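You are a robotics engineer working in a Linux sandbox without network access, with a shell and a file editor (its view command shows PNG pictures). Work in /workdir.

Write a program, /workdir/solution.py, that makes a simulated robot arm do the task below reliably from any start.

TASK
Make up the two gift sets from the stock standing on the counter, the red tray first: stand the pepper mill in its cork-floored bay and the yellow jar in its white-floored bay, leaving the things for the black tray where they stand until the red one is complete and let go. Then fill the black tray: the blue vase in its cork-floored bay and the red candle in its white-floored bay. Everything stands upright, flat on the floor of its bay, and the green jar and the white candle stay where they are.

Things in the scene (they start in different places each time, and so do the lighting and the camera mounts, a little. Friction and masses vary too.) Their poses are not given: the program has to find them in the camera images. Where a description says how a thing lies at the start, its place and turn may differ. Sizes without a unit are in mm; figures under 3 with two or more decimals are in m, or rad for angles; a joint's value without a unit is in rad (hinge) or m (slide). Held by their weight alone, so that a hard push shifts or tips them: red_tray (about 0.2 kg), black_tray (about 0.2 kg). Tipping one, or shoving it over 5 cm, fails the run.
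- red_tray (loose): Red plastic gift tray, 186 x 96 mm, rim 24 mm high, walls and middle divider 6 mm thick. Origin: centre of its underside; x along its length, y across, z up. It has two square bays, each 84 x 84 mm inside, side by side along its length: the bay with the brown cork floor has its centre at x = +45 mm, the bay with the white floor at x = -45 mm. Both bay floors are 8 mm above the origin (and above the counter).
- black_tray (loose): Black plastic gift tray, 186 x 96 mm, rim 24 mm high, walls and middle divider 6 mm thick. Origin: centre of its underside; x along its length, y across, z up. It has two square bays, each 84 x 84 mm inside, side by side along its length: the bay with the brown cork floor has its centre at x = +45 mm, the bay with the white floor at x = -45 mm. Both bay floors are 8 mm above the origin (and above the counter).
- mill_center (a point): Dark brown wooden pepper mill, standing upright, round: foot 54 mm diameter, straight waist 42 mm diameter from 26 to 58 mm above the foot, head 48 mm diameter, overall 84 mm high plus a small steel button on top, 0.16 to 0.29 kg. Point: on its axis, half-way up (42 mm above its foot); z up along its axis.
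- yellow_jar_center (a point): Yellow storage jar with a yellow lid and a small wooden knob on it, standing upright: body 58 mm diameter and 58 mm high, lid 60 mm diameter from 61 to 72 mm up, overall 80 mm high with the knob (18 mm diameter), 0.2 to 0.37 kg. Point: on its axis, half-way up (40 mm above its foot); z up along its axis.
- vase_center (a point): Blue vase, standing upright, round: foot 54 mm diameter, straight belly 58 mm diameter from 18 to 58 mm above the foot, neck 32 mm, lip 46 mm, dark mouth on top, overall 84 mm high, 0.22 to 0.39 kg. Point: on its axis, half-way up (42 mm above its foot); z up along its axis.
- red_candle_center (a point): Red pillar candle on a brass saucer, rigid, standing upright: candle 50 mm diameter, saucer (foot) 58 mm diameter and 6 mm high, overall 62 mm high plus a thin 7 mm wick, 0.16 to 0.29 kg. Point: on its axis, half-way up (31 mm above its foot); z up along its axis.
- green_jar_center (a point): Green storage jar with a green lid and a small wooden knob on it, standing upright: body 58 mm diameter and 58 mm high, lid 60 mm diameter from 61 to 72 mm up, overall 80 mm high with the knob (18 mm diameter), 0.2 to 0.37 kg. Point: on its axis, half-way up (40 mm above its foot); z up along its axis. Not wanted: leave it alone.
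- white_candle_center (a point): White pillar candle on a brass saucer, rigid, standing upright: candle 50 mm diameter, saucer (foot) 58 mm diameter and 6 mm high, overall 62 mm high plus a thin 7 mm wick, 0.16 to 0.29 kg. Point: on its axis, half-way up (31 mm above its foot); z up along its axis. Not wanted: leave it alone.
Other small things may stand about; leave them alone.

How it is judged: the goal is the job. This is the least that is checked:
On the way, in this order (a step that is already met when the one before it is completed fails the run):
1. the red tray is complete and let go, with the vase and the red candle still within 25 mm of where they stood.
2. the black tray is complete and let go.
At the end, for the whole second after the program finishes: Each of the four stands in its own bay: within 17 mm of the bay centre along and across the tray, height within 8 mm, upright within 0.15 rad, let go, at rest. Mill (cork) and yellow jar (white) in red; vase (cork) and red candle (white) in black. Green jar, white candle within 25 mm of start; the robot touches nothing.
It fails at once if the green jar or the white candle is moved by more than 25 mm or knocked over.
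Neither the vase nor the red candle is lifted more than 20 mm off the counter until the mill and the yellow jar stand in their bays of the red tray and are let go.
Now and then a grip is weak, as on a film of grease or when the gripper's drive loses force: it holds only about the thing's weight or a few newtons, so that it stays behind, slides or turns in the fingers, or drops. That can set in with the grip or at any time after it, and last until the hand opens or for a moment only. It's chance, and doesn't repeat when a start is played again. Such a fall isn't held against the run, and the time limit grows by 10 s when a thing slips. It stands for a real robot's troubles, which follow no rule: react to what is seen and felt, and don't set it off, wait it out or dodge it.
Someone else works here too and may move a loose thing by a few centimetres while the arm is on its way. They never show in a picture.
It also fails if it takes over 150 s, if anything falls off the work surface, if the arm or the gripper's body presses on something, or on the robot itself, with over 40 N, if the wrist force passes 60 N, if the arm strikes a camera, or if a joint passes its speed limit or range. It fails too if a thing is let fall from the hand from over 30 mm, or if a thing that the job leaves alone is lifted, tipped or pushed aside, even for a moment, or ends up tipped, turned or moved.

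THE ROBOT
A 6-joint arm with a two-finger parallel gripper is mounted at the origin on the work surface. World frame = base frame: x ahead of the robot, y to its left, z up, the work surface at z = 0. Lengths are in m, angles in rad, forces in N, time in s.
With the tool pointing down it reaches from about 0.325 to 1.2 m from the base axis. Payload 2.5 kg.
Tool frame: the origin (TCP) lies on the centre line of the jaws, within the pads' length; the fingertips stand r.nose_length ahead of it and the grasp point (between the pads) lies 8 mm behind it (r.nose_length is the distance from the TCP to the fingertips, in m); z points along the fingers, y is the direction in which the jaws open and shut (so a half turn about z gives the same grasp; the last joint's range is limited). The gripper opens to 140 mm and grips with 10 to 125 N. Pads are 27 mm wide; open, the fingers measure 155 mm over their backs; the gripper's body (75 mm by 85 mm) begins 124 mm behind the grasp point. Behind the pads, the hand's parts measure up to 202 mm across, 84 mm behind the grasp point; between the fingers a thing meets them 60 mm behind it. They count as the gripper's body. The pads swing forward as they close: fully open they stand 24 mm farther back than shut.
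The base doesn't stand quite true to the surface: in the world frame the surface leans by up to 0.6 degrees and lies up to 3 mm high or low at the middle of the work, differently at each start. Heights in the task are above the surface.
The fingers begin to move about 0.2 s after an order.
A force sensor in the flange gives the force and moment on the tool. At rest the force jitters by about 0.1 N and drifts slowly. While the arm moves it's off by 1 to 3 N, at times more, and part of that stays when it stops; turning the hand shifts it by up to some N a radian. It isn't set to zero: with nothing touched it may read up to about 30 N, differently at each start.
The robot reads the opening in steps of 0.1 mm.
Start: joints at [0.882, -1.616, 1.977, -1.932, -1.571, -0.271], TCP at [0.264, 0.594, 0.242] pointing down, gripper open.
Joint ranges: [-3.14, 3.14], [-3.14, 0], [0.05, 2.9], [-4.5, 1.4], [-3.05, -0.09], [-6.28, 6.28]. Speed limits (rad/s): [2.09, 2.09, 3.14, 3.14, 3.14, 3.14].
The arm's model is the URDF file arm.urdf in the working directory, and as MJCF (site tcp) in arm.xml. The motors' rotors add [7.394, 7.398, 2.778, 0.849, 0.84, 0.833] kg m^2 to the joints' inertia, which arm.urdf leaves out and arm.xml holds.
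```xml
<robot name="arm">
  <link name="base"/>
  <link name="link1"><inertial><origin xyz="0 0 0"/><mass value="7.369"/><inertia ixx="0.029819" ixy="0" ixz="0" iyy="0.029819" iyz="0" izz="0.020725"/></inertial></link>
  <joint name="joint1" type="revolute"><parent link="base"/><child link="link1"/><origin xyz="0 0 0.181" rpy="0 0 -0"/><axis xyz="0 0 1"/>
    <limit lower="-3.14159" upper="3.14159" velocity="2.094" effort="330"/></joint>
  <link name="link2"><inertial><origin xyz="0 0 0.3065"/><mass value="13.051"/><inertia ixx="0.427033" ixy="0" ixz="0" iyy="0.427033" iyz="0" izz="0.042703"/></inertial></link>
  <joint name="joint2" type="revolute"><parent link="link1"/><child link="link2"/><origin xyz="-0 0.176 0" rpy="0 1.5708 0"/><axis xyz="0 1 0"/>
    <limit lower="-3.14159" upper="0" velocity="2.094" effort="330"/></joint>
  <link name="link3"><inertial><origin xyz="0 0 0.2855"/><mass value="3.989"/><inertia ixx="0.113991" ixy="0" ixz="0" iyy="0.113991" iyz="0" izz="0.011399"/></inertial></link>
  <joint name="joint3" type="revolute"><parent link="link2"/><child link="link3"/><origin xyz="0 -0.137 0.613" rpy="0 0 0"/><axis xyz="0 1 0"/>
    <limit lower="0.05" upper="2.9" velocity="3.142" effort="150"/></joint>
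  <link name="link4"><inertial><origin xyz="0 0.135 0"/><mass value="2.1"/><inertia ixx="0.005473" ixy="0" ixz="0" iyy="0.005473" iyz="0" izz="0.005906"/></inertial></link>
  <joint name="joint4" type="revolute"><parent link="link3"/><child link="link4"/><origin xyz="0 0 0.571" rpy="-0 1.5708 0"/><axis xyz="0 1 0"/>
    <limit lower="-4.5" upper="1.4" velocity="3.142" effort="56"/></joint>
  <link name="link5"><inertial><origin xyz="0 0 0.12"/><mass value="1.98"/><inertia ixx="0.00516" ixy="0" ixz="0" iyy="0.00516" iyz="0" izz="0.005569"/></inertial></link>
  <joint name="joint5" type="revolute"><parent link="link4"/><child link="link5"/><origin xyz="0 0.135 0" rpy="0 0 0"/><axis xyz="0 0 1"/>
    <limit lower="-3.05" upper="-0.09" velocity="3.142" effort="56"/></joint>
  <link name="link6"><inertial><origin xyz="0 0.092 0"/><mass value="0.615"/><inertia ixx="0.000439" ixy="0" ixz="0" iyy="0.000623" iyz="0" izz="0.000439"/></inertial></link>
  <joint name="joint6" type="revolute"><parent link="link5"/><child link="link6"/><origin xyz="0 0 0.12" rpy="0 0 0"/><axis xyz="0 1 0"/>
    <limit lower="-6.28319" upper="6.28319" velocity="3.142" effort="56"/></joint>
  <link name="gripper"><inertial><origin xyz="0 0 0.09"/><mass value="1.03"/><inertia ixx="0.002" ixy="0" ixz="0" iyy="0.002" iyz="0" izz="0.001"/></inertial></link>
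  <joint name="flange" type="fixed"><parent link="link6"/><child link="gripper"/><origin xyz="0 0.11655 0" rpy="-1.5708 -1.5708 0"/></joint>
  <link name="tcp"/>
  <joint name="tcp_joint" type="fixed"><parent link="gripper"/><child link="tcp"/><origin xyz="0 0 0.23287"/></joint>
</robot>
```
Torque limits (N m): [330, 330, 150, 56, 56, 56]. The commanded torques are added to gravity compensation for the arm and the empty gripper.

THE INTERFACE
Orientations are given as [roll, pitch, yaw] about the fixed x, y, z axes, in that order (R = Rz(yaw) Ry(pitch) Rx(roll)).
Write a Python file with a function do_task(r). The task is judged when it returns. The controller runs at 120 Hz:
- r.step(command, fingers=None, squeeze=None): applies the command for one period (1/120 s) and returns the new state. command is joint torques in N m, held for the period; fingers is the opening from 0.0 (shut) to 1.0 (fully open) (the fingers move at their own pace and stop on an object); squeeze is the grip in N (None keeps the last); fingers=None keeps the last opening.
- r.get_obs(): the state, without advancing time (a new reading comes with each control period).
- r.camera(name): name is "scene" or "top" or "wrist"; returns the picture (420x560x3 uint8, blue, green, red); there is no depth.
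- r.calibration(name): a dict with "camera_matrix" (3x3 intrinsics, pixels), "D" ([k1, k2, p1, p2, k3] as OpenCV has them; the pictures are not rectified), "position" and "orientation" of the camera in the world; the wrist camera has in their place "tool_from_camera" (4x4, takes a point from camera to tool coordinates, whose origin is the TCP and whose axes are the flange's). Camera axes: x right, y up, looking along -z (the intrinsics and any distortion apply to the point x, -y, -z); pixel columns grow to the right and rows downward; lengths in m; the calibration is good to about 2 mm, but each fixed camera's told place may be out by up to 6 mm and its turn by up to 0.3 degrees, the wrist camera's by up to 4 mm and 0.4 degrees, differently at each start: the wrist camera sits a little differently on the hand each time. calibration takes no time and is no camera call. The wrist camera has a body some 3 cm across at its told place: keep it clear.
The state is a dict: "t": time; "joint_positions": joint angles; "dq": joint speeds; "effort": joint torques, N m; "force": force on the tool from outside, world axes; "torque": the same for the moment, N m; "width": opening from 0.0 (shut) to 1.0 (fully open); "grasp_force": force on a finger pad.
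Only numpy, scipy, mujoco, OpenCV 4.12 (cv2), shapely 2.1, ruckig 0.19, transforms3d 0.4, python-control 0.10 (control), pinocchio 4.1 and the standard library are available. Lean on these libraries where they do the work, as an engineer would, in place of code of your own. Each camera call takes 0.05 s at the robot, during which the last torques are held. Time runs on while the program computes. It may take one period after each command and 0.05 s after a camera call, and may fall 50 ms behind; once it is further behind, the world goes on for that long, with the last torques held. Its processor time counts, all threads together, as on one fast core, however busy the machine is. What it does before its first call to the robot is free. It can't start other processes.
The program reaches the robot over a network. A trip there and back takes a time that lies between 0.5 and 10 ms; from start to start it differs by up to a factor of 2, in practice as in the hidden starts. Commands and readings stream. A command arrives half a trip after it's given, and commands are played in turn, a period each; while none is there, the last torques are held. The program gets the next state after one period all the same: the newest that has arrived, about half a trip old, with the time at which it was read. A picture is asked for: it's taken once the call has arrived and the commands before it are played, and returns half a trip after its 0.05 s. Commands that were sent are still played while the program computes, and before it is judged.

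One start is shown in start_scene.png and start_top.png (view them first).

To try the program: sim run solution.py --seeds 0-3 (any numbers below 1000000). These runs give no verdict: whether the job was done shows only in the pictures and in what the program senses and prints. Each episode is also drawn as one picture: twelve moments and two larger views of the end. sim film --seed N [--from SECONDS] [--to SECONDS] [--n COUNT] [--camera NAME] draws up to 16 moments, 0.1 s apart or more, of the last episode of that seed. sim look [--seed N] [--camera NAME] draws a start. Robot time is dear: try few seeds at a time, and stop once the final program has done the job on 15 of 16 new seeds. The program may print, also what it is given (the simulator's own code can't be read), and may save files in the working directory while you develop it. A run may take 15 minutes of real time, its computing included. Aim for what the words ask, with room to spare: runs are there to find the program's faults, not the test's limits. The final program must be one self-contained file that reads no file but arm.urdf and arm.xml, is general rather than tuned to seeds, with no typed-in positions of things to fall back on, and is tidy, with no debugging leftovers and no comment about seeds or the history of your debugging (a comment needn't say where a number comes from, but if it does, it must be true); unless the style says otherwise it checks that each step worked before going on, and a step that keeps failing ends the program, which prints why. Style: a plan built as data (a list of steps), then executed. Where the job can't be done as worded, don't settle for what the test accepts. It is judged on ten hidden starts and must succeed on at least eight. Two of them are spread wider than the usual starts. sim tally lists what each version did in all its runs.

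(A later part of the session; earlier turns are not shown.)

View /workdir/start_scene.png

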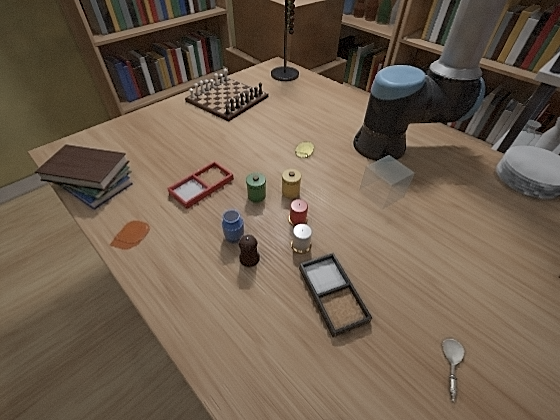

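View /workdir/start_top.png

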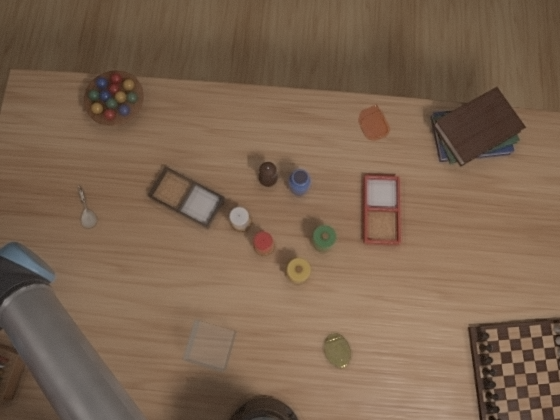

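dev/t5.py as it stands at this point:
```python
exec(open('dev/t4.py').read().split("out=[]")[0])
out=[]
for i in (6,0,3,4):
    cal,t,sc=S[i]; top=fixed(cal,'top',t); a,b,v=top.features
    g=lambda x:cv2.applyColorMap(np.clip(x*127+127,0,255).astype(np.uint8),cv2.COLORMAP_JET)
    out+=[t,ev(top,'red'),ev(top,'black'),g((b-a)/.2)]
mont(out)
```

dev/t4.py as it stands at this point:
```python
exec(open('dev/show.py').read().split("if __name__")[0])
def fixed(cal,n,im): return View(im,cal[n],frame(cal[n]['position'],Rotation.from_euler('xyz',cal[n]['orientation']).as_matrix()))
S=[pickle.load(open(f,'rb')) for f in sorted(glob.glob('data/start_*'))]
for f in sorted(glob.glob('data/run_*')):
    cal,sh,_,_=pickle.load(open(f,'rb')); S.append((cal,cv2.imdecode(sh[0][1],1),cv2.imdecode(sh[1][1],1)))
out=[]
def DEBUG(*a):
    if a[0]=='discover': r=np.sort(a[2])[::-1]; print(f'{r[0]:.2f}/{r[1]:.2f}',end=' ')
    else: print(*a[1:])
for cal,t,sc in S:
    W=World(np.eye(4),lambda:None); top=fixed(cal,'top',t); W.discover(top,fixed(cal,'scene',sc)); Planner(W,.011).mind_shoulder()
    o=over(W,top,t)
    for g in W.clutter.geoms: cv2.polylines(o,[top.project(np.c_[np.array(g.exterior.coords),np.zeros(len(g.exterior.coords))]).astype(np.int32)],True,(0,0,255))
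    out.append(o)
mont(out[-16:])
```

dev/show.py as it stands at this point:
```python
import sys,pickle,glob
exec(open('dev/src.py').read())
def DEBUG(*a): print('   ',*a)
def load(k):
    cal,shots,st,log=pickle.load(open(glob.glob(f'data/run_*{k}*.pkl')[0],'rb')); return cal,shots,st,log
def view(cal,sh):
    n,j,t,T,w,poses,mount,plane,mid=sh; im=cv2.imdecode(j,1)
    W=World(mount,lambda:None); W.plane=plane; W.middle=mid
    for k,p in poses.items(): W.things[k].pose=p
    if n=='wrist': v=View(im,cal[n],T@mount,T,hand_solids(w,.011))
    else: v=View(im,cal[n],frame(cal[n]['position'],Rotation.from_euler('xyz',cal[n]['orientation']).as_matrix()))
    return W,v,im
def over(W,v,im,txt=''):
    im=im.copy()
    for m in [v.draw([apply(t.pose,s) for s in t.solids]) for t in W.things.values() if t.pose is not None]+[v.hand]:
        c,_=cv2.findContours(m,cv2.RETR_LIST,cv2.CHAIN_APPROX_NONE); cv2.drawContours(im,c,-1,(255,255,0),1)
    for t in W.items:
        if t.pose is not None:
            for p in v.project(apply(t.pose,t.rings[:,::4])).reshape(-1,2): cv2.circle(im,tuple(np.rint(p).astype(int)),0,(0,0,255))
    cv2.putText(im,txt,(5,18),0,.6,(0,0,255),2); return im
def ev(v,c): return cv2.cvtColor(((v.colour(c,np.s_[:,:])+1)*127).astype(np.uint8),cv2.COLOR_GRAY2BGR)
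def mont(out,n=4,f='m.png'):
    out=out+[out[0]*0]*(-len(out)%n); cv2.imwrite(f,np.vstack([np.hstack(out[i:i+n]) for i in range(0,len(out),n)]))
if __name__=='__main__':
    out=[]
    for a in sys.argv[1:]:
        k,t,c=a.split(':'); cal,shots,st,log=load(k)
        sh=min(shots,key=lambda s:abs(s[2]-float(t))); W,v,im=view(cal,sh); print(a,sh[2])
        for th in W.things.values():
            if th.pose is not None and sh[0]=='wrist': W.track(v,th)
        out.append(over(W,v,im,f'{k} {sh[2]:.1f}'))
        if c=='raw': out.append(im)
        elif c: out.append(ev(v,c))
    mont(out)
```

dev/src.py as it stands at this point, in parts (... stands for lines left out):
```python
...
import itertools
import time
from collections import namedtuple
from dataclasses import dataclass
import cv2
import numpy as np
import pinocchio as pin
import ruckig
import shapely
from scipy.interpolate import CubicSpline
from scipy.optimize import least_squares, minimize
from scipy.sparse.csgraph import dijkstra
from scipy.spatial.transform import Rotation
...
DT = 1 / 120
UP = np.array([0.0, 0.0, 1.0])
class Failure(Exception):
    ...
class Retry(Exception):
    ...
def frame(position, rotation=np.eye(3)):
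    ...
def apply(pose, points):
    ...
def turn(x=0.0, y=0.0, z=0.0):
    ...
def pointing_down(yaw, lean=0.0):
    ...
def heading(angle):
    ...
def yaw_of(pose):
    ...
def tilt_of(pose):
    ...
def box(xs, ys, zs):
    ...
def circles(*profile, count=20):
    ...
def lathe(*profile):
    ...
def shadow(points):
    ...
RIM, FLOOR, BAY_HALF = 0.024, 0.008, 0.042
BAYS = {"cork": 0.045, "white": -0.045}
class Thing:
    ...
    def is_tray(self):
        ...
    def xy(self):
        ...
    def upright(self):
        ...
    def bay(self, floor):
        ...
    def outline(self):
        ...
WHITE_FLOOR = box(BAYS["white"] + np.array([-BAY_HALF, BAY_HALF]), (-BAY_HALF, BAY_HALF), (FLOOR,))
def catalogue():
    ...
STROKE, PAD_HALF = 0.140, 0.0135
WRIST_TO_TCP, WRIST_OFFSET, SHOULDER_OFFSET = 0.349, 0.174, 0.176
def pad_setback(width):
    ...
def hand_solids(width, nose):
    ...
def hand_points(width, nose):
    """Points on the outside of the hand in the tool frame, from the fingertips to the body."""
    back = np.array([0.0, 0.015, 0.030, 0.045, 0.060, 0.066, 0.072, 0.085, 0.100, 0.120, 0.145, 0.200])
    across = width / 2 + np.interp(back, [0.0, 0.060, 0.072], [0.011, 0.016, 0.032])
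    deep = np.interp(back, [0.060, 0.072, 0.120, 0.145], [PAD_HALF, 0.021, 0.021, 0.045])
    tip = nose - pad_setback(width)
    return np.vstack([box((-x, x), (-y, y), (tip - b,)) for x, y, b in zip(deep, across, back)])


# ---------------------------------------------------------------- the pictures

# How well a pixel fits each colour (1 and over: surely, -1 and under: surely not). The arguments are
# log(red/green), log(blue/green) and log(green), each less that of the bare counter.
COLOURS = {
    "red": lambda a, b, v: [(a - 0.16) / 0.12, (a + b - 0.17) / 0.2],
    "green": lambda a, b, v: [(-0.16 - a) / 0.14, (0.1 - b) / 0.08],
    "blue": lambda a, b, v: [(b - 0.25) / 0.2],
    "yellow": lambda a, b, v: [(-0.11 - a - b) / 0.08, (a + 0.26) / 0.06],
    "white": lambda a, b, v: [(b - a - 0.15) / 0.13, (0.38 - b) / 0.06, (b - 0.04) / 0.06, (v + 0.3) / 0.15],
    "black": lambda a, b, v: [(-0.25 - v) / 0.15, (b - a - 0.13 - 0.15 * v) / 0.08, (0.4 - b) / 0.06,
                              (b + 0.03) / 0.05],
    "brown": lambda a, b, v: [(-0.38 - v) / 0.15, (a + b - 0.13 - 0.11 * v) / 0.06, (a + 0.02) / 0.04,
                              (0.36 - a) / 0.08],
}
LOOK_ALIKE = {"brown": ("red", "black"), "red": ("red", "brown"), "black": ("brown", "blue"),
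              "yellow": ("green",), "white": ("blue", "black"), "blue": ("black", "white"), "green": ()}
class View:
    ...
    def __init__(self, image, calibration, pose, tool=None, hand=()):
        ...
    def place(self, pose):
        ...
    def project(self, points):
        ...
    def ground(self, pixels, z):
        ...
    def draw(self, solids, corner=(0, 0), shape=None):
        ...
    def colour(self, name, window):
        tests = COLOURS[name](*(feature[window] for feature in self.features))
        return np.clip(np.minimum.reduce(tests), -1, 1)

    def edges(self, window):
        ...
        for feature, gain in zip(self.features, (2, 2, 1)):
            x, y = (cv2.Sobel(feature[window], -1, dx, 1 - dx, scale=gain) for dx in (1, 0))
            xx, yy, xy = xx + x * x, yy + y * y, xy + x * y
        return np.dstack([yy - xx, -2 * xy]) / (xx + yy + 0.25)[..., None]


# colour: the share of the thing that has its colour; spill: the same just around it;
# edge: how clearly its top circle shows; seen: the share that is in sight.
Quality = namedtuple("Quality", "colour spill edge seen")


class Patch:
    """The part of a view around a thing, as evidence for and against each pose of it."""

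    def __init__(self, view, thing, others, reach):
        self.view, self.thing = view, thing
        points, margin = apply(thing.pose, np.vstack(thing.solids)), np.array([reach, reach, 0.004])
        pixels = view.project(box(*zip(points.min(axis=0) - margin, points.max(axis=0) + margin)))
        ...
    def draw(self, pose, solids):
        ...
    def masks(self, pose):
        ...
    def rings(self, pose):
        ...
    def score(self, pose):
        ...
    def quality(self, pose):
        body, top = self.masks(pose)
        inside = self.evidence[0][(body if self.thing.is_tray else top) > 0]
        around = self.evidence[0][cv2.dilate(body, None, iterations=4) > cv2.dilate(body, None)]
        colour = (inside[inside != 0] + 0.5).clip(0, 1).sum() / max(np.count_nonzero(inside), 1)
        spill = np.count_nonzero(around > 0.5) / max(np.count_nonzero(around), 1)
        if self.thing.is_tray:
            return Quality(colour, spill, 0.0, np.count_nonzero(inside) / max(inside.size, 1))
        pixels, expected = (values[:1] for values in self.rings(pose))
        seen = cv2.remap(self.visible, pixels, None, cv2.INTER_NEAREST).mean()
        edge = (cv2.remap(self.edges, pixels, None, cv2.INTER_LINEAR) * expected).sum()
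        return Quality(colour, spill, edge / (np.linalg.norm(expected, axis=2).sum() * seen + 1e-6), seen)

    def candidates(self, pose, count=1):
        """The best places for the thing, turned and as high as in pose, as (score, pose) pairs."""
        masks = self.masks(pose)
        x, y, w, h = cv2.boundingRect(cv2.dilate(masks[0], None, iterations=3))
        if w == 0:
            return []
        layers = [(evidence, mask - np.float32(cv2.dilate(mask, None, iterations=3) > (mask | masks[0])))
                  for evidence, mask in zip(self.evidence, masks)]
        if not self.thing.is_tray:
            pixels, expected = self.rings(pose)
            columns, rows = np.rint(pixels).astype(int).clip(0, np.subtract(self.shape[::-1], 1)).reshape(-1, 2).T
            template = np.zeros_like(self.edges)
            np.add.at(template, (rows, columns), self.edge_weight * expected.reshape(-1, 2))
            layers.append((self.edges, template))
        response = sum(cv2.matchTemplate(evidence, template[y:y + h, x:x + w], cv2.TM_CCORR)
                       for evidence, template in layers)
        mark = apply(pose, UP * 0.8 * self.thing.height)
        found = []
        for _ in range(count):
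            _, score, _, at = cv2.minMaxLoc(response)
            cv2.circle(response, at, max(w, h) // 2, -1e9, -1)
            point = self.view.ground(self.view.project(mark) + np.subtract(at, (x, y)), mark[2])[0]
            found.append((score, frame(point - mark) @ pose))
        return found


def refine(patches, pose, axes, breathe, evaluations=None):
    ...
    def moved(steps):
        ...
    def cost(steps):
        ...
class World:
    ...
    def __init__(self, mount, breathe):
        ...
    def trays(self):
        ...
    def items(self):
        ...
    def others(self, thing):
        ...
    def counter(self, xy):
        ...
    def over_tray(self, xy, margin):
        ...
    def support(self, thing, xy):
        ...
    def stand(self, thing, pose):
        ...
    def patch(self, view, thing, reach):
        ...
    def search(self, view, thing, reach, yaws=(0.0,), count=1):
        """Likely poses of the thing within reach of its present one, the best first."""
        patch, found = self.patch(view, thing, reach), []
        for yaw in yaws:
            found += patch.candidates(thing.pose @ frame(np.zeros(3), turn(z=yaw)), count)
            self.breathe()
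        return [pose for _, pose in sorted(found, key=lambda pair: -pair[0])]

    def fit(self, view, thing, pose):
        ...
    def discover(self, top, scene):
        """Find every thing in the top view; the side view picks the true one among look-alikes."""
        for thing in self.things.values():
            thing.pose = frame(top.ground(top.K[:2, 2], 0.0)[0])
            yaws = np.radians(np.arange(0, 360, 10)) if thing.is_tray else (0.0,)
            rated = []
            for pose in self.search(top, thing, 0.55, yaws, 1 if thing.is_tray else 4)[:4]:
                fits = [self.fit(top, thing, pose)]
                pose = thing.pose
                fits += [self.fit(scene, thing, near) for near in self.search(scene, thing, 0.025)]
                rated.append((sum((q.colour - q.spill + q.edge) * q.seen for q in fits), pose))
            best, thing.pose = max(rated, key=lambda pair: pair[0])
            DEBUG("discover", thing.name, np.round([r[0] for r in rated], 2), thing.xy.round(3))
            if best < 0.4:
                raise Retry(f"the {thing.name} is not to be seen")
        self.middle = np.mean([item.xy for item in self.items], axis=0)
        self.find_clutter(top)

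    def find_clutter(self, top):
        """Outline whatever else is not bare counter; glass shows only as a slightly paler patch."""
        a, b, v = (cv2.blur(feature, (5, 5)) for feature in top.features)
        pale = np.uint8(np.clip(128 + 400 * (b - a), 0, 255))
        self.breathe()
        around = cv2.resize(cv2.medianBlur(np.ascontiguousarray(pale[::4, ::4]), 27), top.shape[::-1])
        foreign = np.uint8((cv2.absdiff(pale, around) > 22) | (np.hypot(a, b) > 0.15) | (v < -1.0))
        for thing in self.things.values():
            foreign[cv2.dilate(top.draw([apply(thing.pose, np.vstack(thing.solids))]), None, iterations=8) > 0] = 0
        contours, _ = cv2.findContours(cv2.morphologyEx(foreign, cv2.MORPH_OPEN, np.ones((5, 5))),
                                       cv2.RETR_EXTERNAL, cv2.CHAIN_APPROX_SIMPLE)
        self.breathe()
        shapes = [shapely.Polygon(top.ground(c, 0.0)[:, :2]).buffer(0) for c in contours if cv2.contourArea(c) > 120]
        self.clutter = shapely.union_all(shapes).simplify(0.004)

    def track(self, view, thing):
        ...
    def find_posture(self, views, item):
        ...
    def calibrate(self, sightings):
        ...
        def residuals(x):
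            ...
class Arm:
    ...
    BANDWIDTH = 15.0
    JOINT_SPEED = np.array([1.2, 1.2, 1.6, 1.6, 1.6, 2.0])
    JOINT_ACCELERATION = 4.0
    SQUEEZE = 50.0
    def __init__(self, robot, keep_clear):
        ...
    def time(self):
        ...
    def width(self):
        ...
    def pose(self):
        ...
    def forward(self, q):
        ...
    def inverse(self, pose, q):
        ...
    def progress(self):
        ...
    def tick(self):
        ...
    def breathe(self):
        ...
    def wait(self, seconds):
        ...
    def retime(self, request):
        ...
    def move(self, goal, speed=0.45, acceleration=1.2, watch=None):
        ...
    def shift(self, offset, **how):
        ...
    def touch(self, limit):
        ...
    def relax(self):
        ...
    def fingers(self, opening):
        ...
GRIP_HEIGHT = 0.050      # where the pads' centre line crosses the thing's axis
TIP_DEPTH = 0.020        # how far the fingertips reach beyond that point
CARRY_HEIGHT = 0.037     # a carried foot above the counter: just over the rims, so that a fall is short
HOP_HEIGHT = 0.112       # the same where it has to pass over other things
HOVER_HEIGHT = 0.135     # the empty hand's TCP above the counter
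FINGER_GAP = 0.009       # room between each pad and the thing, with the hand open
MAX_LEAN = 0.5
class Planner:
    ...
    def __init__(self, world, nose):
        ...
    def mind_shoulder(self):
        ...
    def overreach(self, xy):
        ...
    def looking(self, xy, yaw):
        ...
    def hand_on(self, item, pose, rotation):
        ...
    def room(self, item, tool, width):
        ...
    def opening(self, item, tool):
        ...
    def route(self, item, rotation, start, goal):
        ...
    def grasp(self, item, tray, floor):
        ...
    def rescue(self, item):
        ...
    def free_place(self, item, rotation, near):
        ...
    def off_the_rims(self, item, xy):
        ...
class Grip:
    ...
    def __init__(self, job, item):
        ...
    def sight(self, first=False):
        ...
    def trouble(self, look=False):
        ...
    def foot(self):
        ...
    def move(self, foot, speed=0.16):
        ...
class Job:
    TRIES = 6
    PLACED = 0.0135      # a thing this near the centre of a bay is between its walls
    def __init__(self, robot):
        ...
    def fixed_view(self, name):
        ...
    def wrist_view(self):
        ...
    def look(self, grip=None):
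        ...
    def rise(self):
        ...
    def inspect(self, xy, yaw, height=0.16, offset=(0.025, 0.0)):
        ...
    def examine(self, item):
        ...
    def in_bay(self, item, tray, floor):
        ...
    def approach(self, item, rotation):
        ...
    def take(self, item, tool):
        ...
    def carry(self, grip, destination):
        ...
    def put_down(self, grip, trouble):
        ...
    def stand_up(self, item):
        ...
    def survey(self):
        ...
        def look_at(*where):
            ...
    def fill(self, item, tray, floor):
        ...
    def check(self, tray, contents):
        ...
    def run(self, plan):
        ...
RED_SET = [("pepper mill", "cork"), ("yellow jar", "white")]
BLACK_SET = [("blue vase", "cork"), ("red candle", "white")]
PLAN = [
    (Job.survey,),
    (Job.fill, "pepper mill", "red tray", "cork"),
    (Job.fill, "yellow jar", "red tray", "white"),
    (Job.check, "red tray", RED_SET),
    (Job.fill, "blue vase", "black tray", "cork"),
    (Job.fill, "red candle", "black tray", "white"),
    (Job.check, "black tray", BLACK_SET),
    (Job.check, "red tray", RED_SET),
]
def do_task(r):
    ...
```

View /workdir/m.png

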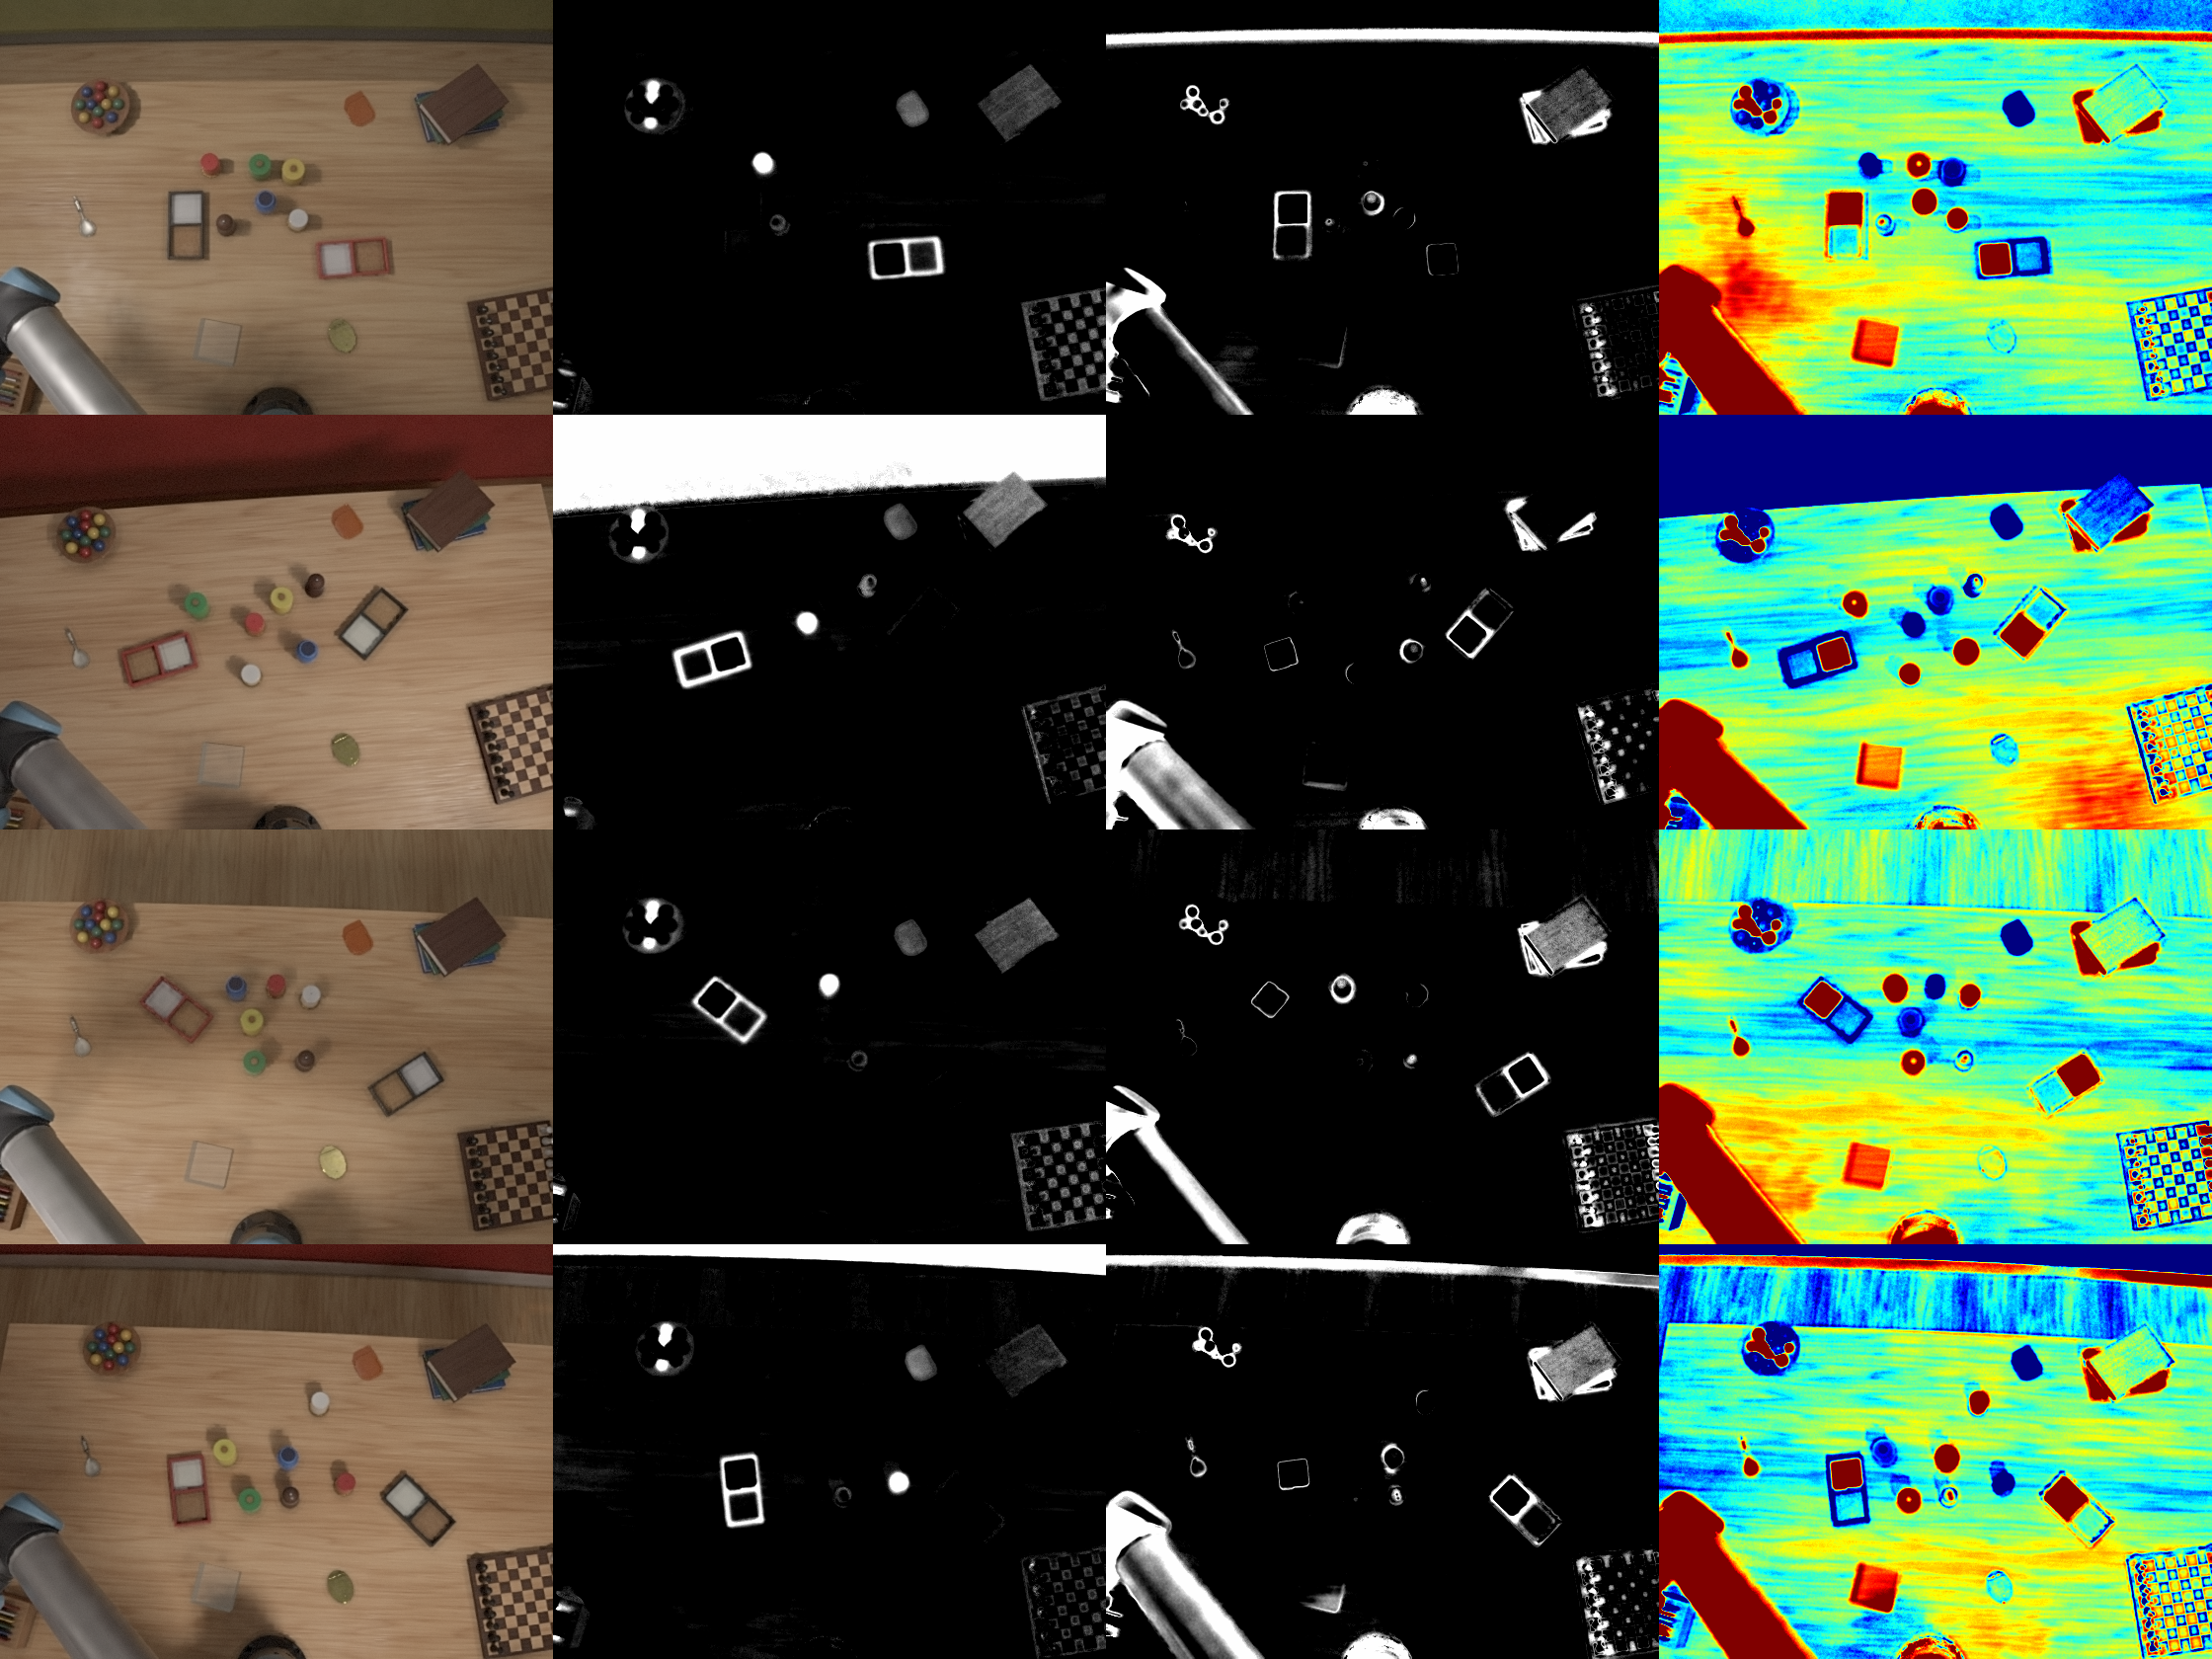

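```bash
cd /workdir; cat > dev/t5.py <<'EOF'
exec(open('dev/t4.py').read().split("out=[]")[0])
cal,t,sc=S[6]; top=fixed(cal,'top',t); W=World(np.eye(4),lambda:None); th=W.things['red tray']; th.pose=frame(top.ground(top.K[:2, 2], 0.0)[0])
p=W.patch(top,th,.55); print(p.corner,p.shape)
for y in range(0,360,20):
    (s,q),=p.candidates(th.pose@frame(np.zeros(3),turn(z=np.radians(y)))); print(y,round(s),q[:3,3].round(2))
out=[]
for cal,t,sc in S:
    top=fixed(cal,'top',t); a,b,v=top.features
    pale=cv2.GaussianBlur(b-a,(0,0),2); g=np.hypot(cv2.Sobel(pale,-1,1,0),cv2.Sobel(pale,-1,0,1))/8
    hat=cv2.morphologyEx(pale,cv2.MORPH_TOPHAT,np.ones((55,55)))
    J=lambda x:cv2.resize(cv2.applyColorMap(np.clip(x*255,0,255).astype(np.uint8),cv2.COLORMAP_JET)[270:420,130:330],None,fx=1.5,fy=1.5)
    out+=[J(g/.02),J(hat/.2)]
mont(out,6)
EOF
python3 dev/t5.py
```

View /workdir/m.png

```text
[40  1] (np.int64(460), np.int64(473))
0 1413 [ 0.47 -0.16  0.  ]
20 1523 [0.15 0.55 0.  ]
40 1647 [0.13 0.52 0.  ]
60 1560 [0.11 0.52 0.  ]
80 1309 [0.1  0.52 0.  ]
100 1550 [ 0.42 -0.11  0.  ]
120 1428 [0.55 0.29 0.  ]
140 1491 [0.54 0.28 0.  ]
160 1372 [0.53 0.26 0.  ]
180 1352 [ 0.39 -0.15  0.  ]
200 1464 [0.13 0.55 0.  ]
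220 1626 [0.13 0.52 0.  ]
240 1616 [0.12 0.52 0.  ]
260 1338 [0.12 0.52 0.  ]
280 1624 [ 0.44 -0.2   0.  ]
300 1593 [0.13 0.48 0.  ]
320 1667 [0.17 0.52 0.  ]
340 1518 [0.16 0.53 0.  ]
```

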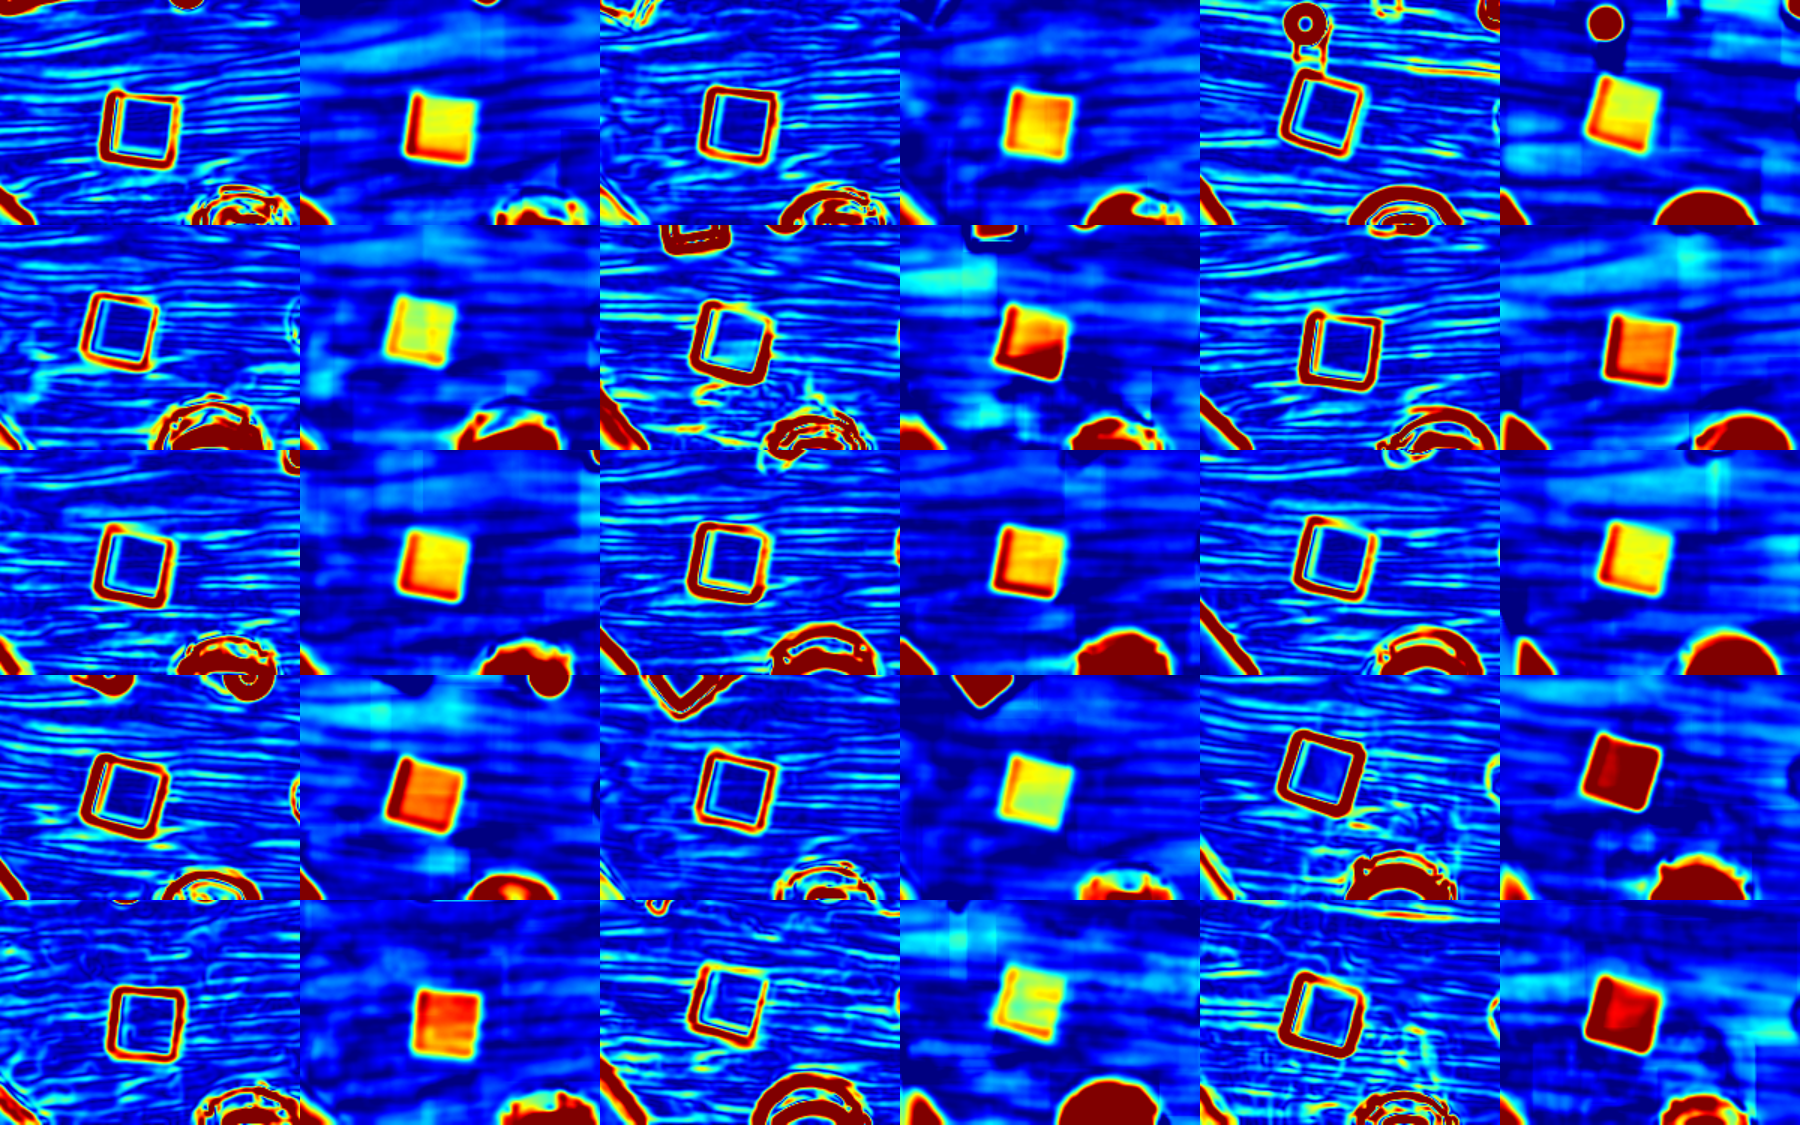

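```bash
cd /workdir; cat > dev/ed.py <<'EOF'
s=open('dev/src.py').read()
def rep(a,b):
    global s
    assert a in s,a
    s=s.replace(a,b)
def between(a,b,new):
    global s
    i=s.index(a); j=s.index(b,i) if b else len(s); s=s[:i]+new+s[j:]
def save(): open('dev/src.py','w').write(s)
EOF
python3 - <<'EOF'
exec(open('dev/ed.py').read())
rep('''    "brown": lambda''','''    "dark": lambda a, b, v: [(-0.35 - v) / 0.2, (0.13 - a) / 0.06, (0.4 - b) / 0.06, (b + 0.12) / 0.05],
    "brown": lambda''')
rep('''        tests = COLOURS[name](''','''        if name == "black" and self.tool is None:    # from afar, a thin rim takes on the hue of its surroundings
            name = "dark"
        tests = COLOURS[name](''')
rep('''# edge: how clearly its top circle shows; seen''','''# mark: how clearly its top circle (a tray's white floor) shows; seen''')
rep('"colour spill edge seen"','"colour spill mark seen"')
s=s.replace("q.edge","q.mark").replace(").edge",").mark")
rep('''            return Quality(colour, spill, 0.0, np.count_nonzero(inside) / max(inside.size, 1))''','''            white = np.count_nonzero(self.evidence[1][top > 0] > 0) / max(top.sum(), 1)
            return Quality(colour, spill, white, np.count_nonzero(inside) / max(inside.size, 1))''')
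rep("cv2.dilate(body, None, iterations=4) > cv2.dilate(body, None)]","surround(body)]")
rep("mask - np.float32(cv2.dilate(mask, None, iterations=3) > (mask | masks[0])))","mask - np.float32(surround(mask) > masks[0]))")
rep("cv2.boundingRect(cv2.dilate(masks[0], None, iterations=3))","cv2.boundingRect(masks[0] | surround(masks[0]))")
rep('''class Patch:''','''def surround(mask):
    """A band around the mask, beyond the blur of its edge."""
    return cv2.dilate(mask, None, iterations=4) > cv2.dilate(mask, None, iterations=2)


class Patch:''')
rep('''        return [pose for _, pose in sorted(found, key=lambda pair: -pair[0])]''','''        poses = []
        for _, pose in sorted(found, key=lambda pair: -pair[0]):
            if all(np.linalg.norm(pose[:2, 3] - better[:2, 3]) > 0.025 for better in poses):
                poses.append(pose)
        return poses''')
between("            rated = []\n","                fits = [self.fit(top",'''            places = [pose for pose in self.search(top, thing, 0.58, yaws, 2 if thing.is_tray else 6)
                      if np.linalg.norm(pose[:2, 3]) > 0.31]
            rated = [(0.0, None)]
            for pose in places[:4]:
''')
rep('''                rated.append((sum((q.colour - q.spill + q.mark) * q.seen for q in fits), pose))''','''                astray = 0.0 if thing.is_tray else np.linalg.norm(pose[:2, 3] - np.mean([t.xy for t in self.trays], 0))
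                rated.append((sum((q.colour - q.spill + q.mark) * q.seen for q in fits) - 1.5 * astray, pose))''')
rep("if best < 0.4:","if best < 0.7:")
rep(", thing.xy.round(3))\n            if best",")\n            if best")
between("        a, b, v = (cv2.blur","        for thing in self.things.values():\n            foreign",'''        a, b, v = (cv2.GaussianBlur(feature, (0, 0), 2) for feature in top.features)
        paler = cv2.morphologyEx(b - a, cv2.MORPH_TOPHAT, np.ones((55, 55)))
        self.breathe()
        foreign = np.uint8((paler > 0.085) | (np.hypot(a, b) > 0.15) | (v < -1.1))
''')
save()
EOF
time python3 dev/t4.py
```

View /workdir/m.png

```text
3.63/2.84 3.50/3.01 2.24/0.36 2.96/0.75 2.52/0.58 2.68/1.27 3.23/1.16 3.31/2.18 shoulder -0.81 0.0
3.59/2.81 3.67/2.94 2.31/0.98 3.28/0.38 2.78/0.75 3.23/1.30 3.18/1.22 3.51/1.56 shoulder -1.49 0.0
3.77/2.92 3.70/3.00 2.90/0.38 3.29/1.45 2.76/1.25 3.34/1.36 3.13/1.33 3.15/1.38 shoulder -0.8 0.13
3.59/2.82 3.64/2.84 2.36/0.28 3.30/2.05 2.78/1.15 3.28/1.21 3.33/1.32 3.30/1.41 shoulder -0.81 0.36
3.47/2.76 3.42/2.83 2.53/0.87 3.10/0.76 2.86/1.06 3.38/1.29 2.93/1.65 3.09/2.51 shoulder -0.73 0.62
3.42/2.70 3.52/2.83 1.59/0.15 3.40/0.57 2.90/0.84 3.35/1.13 3.31/1.43 3.60/1.46 shoulder -0.79 0.11
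3.70/2.88 3.50/2.94 2.50/0.53 3.12/0.00 2.91/1.07 3.20/1.16 3.28/1.06 3.43/1.92 shoulder -1.49 0.0
3.64/2.83 3.64/2.90 2.22/0.24 3.31/0.64 2.92/1.02 3.27/0.91 3.41/1.41 3.44/1.31 shoulder -0.77 0.0
3.68/2.88 3.16/2.74 2.45/0.55 3.42/1.77 2.97/1.45 3.23/1.39 3.16/1.44 3.29/1.30 shoulder -0.82 0.0
3.61/2.81 3.54/2.89 2.42/0.68 3.17/0.87 3.01/1.12 3.27/1.33 2.52/1.39 3.29/1.25 shoulder -0.78 0.39
3.56/2.77 3.65/2.90 0.79/0.16 3.01/0.00 2.77/1.20 3.59/0.97 3.44/1.81 3.35/1.57 shoulder -0.8 0.51
3.72/2.93 3.64/2.87 2.63/0.37 3.29/0.71 2.74/1.13 3.41/2.33 3.39/1.31 3.39/1.47 shoulder -0.82 0.06
3.73/2.92 3.59/2.93 2.81/0.13 3.08/0.61 2.76/1.15 3.55/1.17 3.12/1.13 3.30/1.68 shoulder -0.83 0.37
3.71/2.81 3.72/2.96 2.71/0.85 2.96/0.00 2.80/1.00 3.34/1.28 3.53/0.98 3.27/1.34 shoulder -0.81 0.36
3.54/2.83 3.55/2.86 2.23/0.66 3.17/0.30 2.79/0.92 3.16/1.29 3.32/1.23 3.07/1.34 shoulder -0.79 0.49

real	0m16.049s
user	0m16.237s
sys	0m0.420s
```

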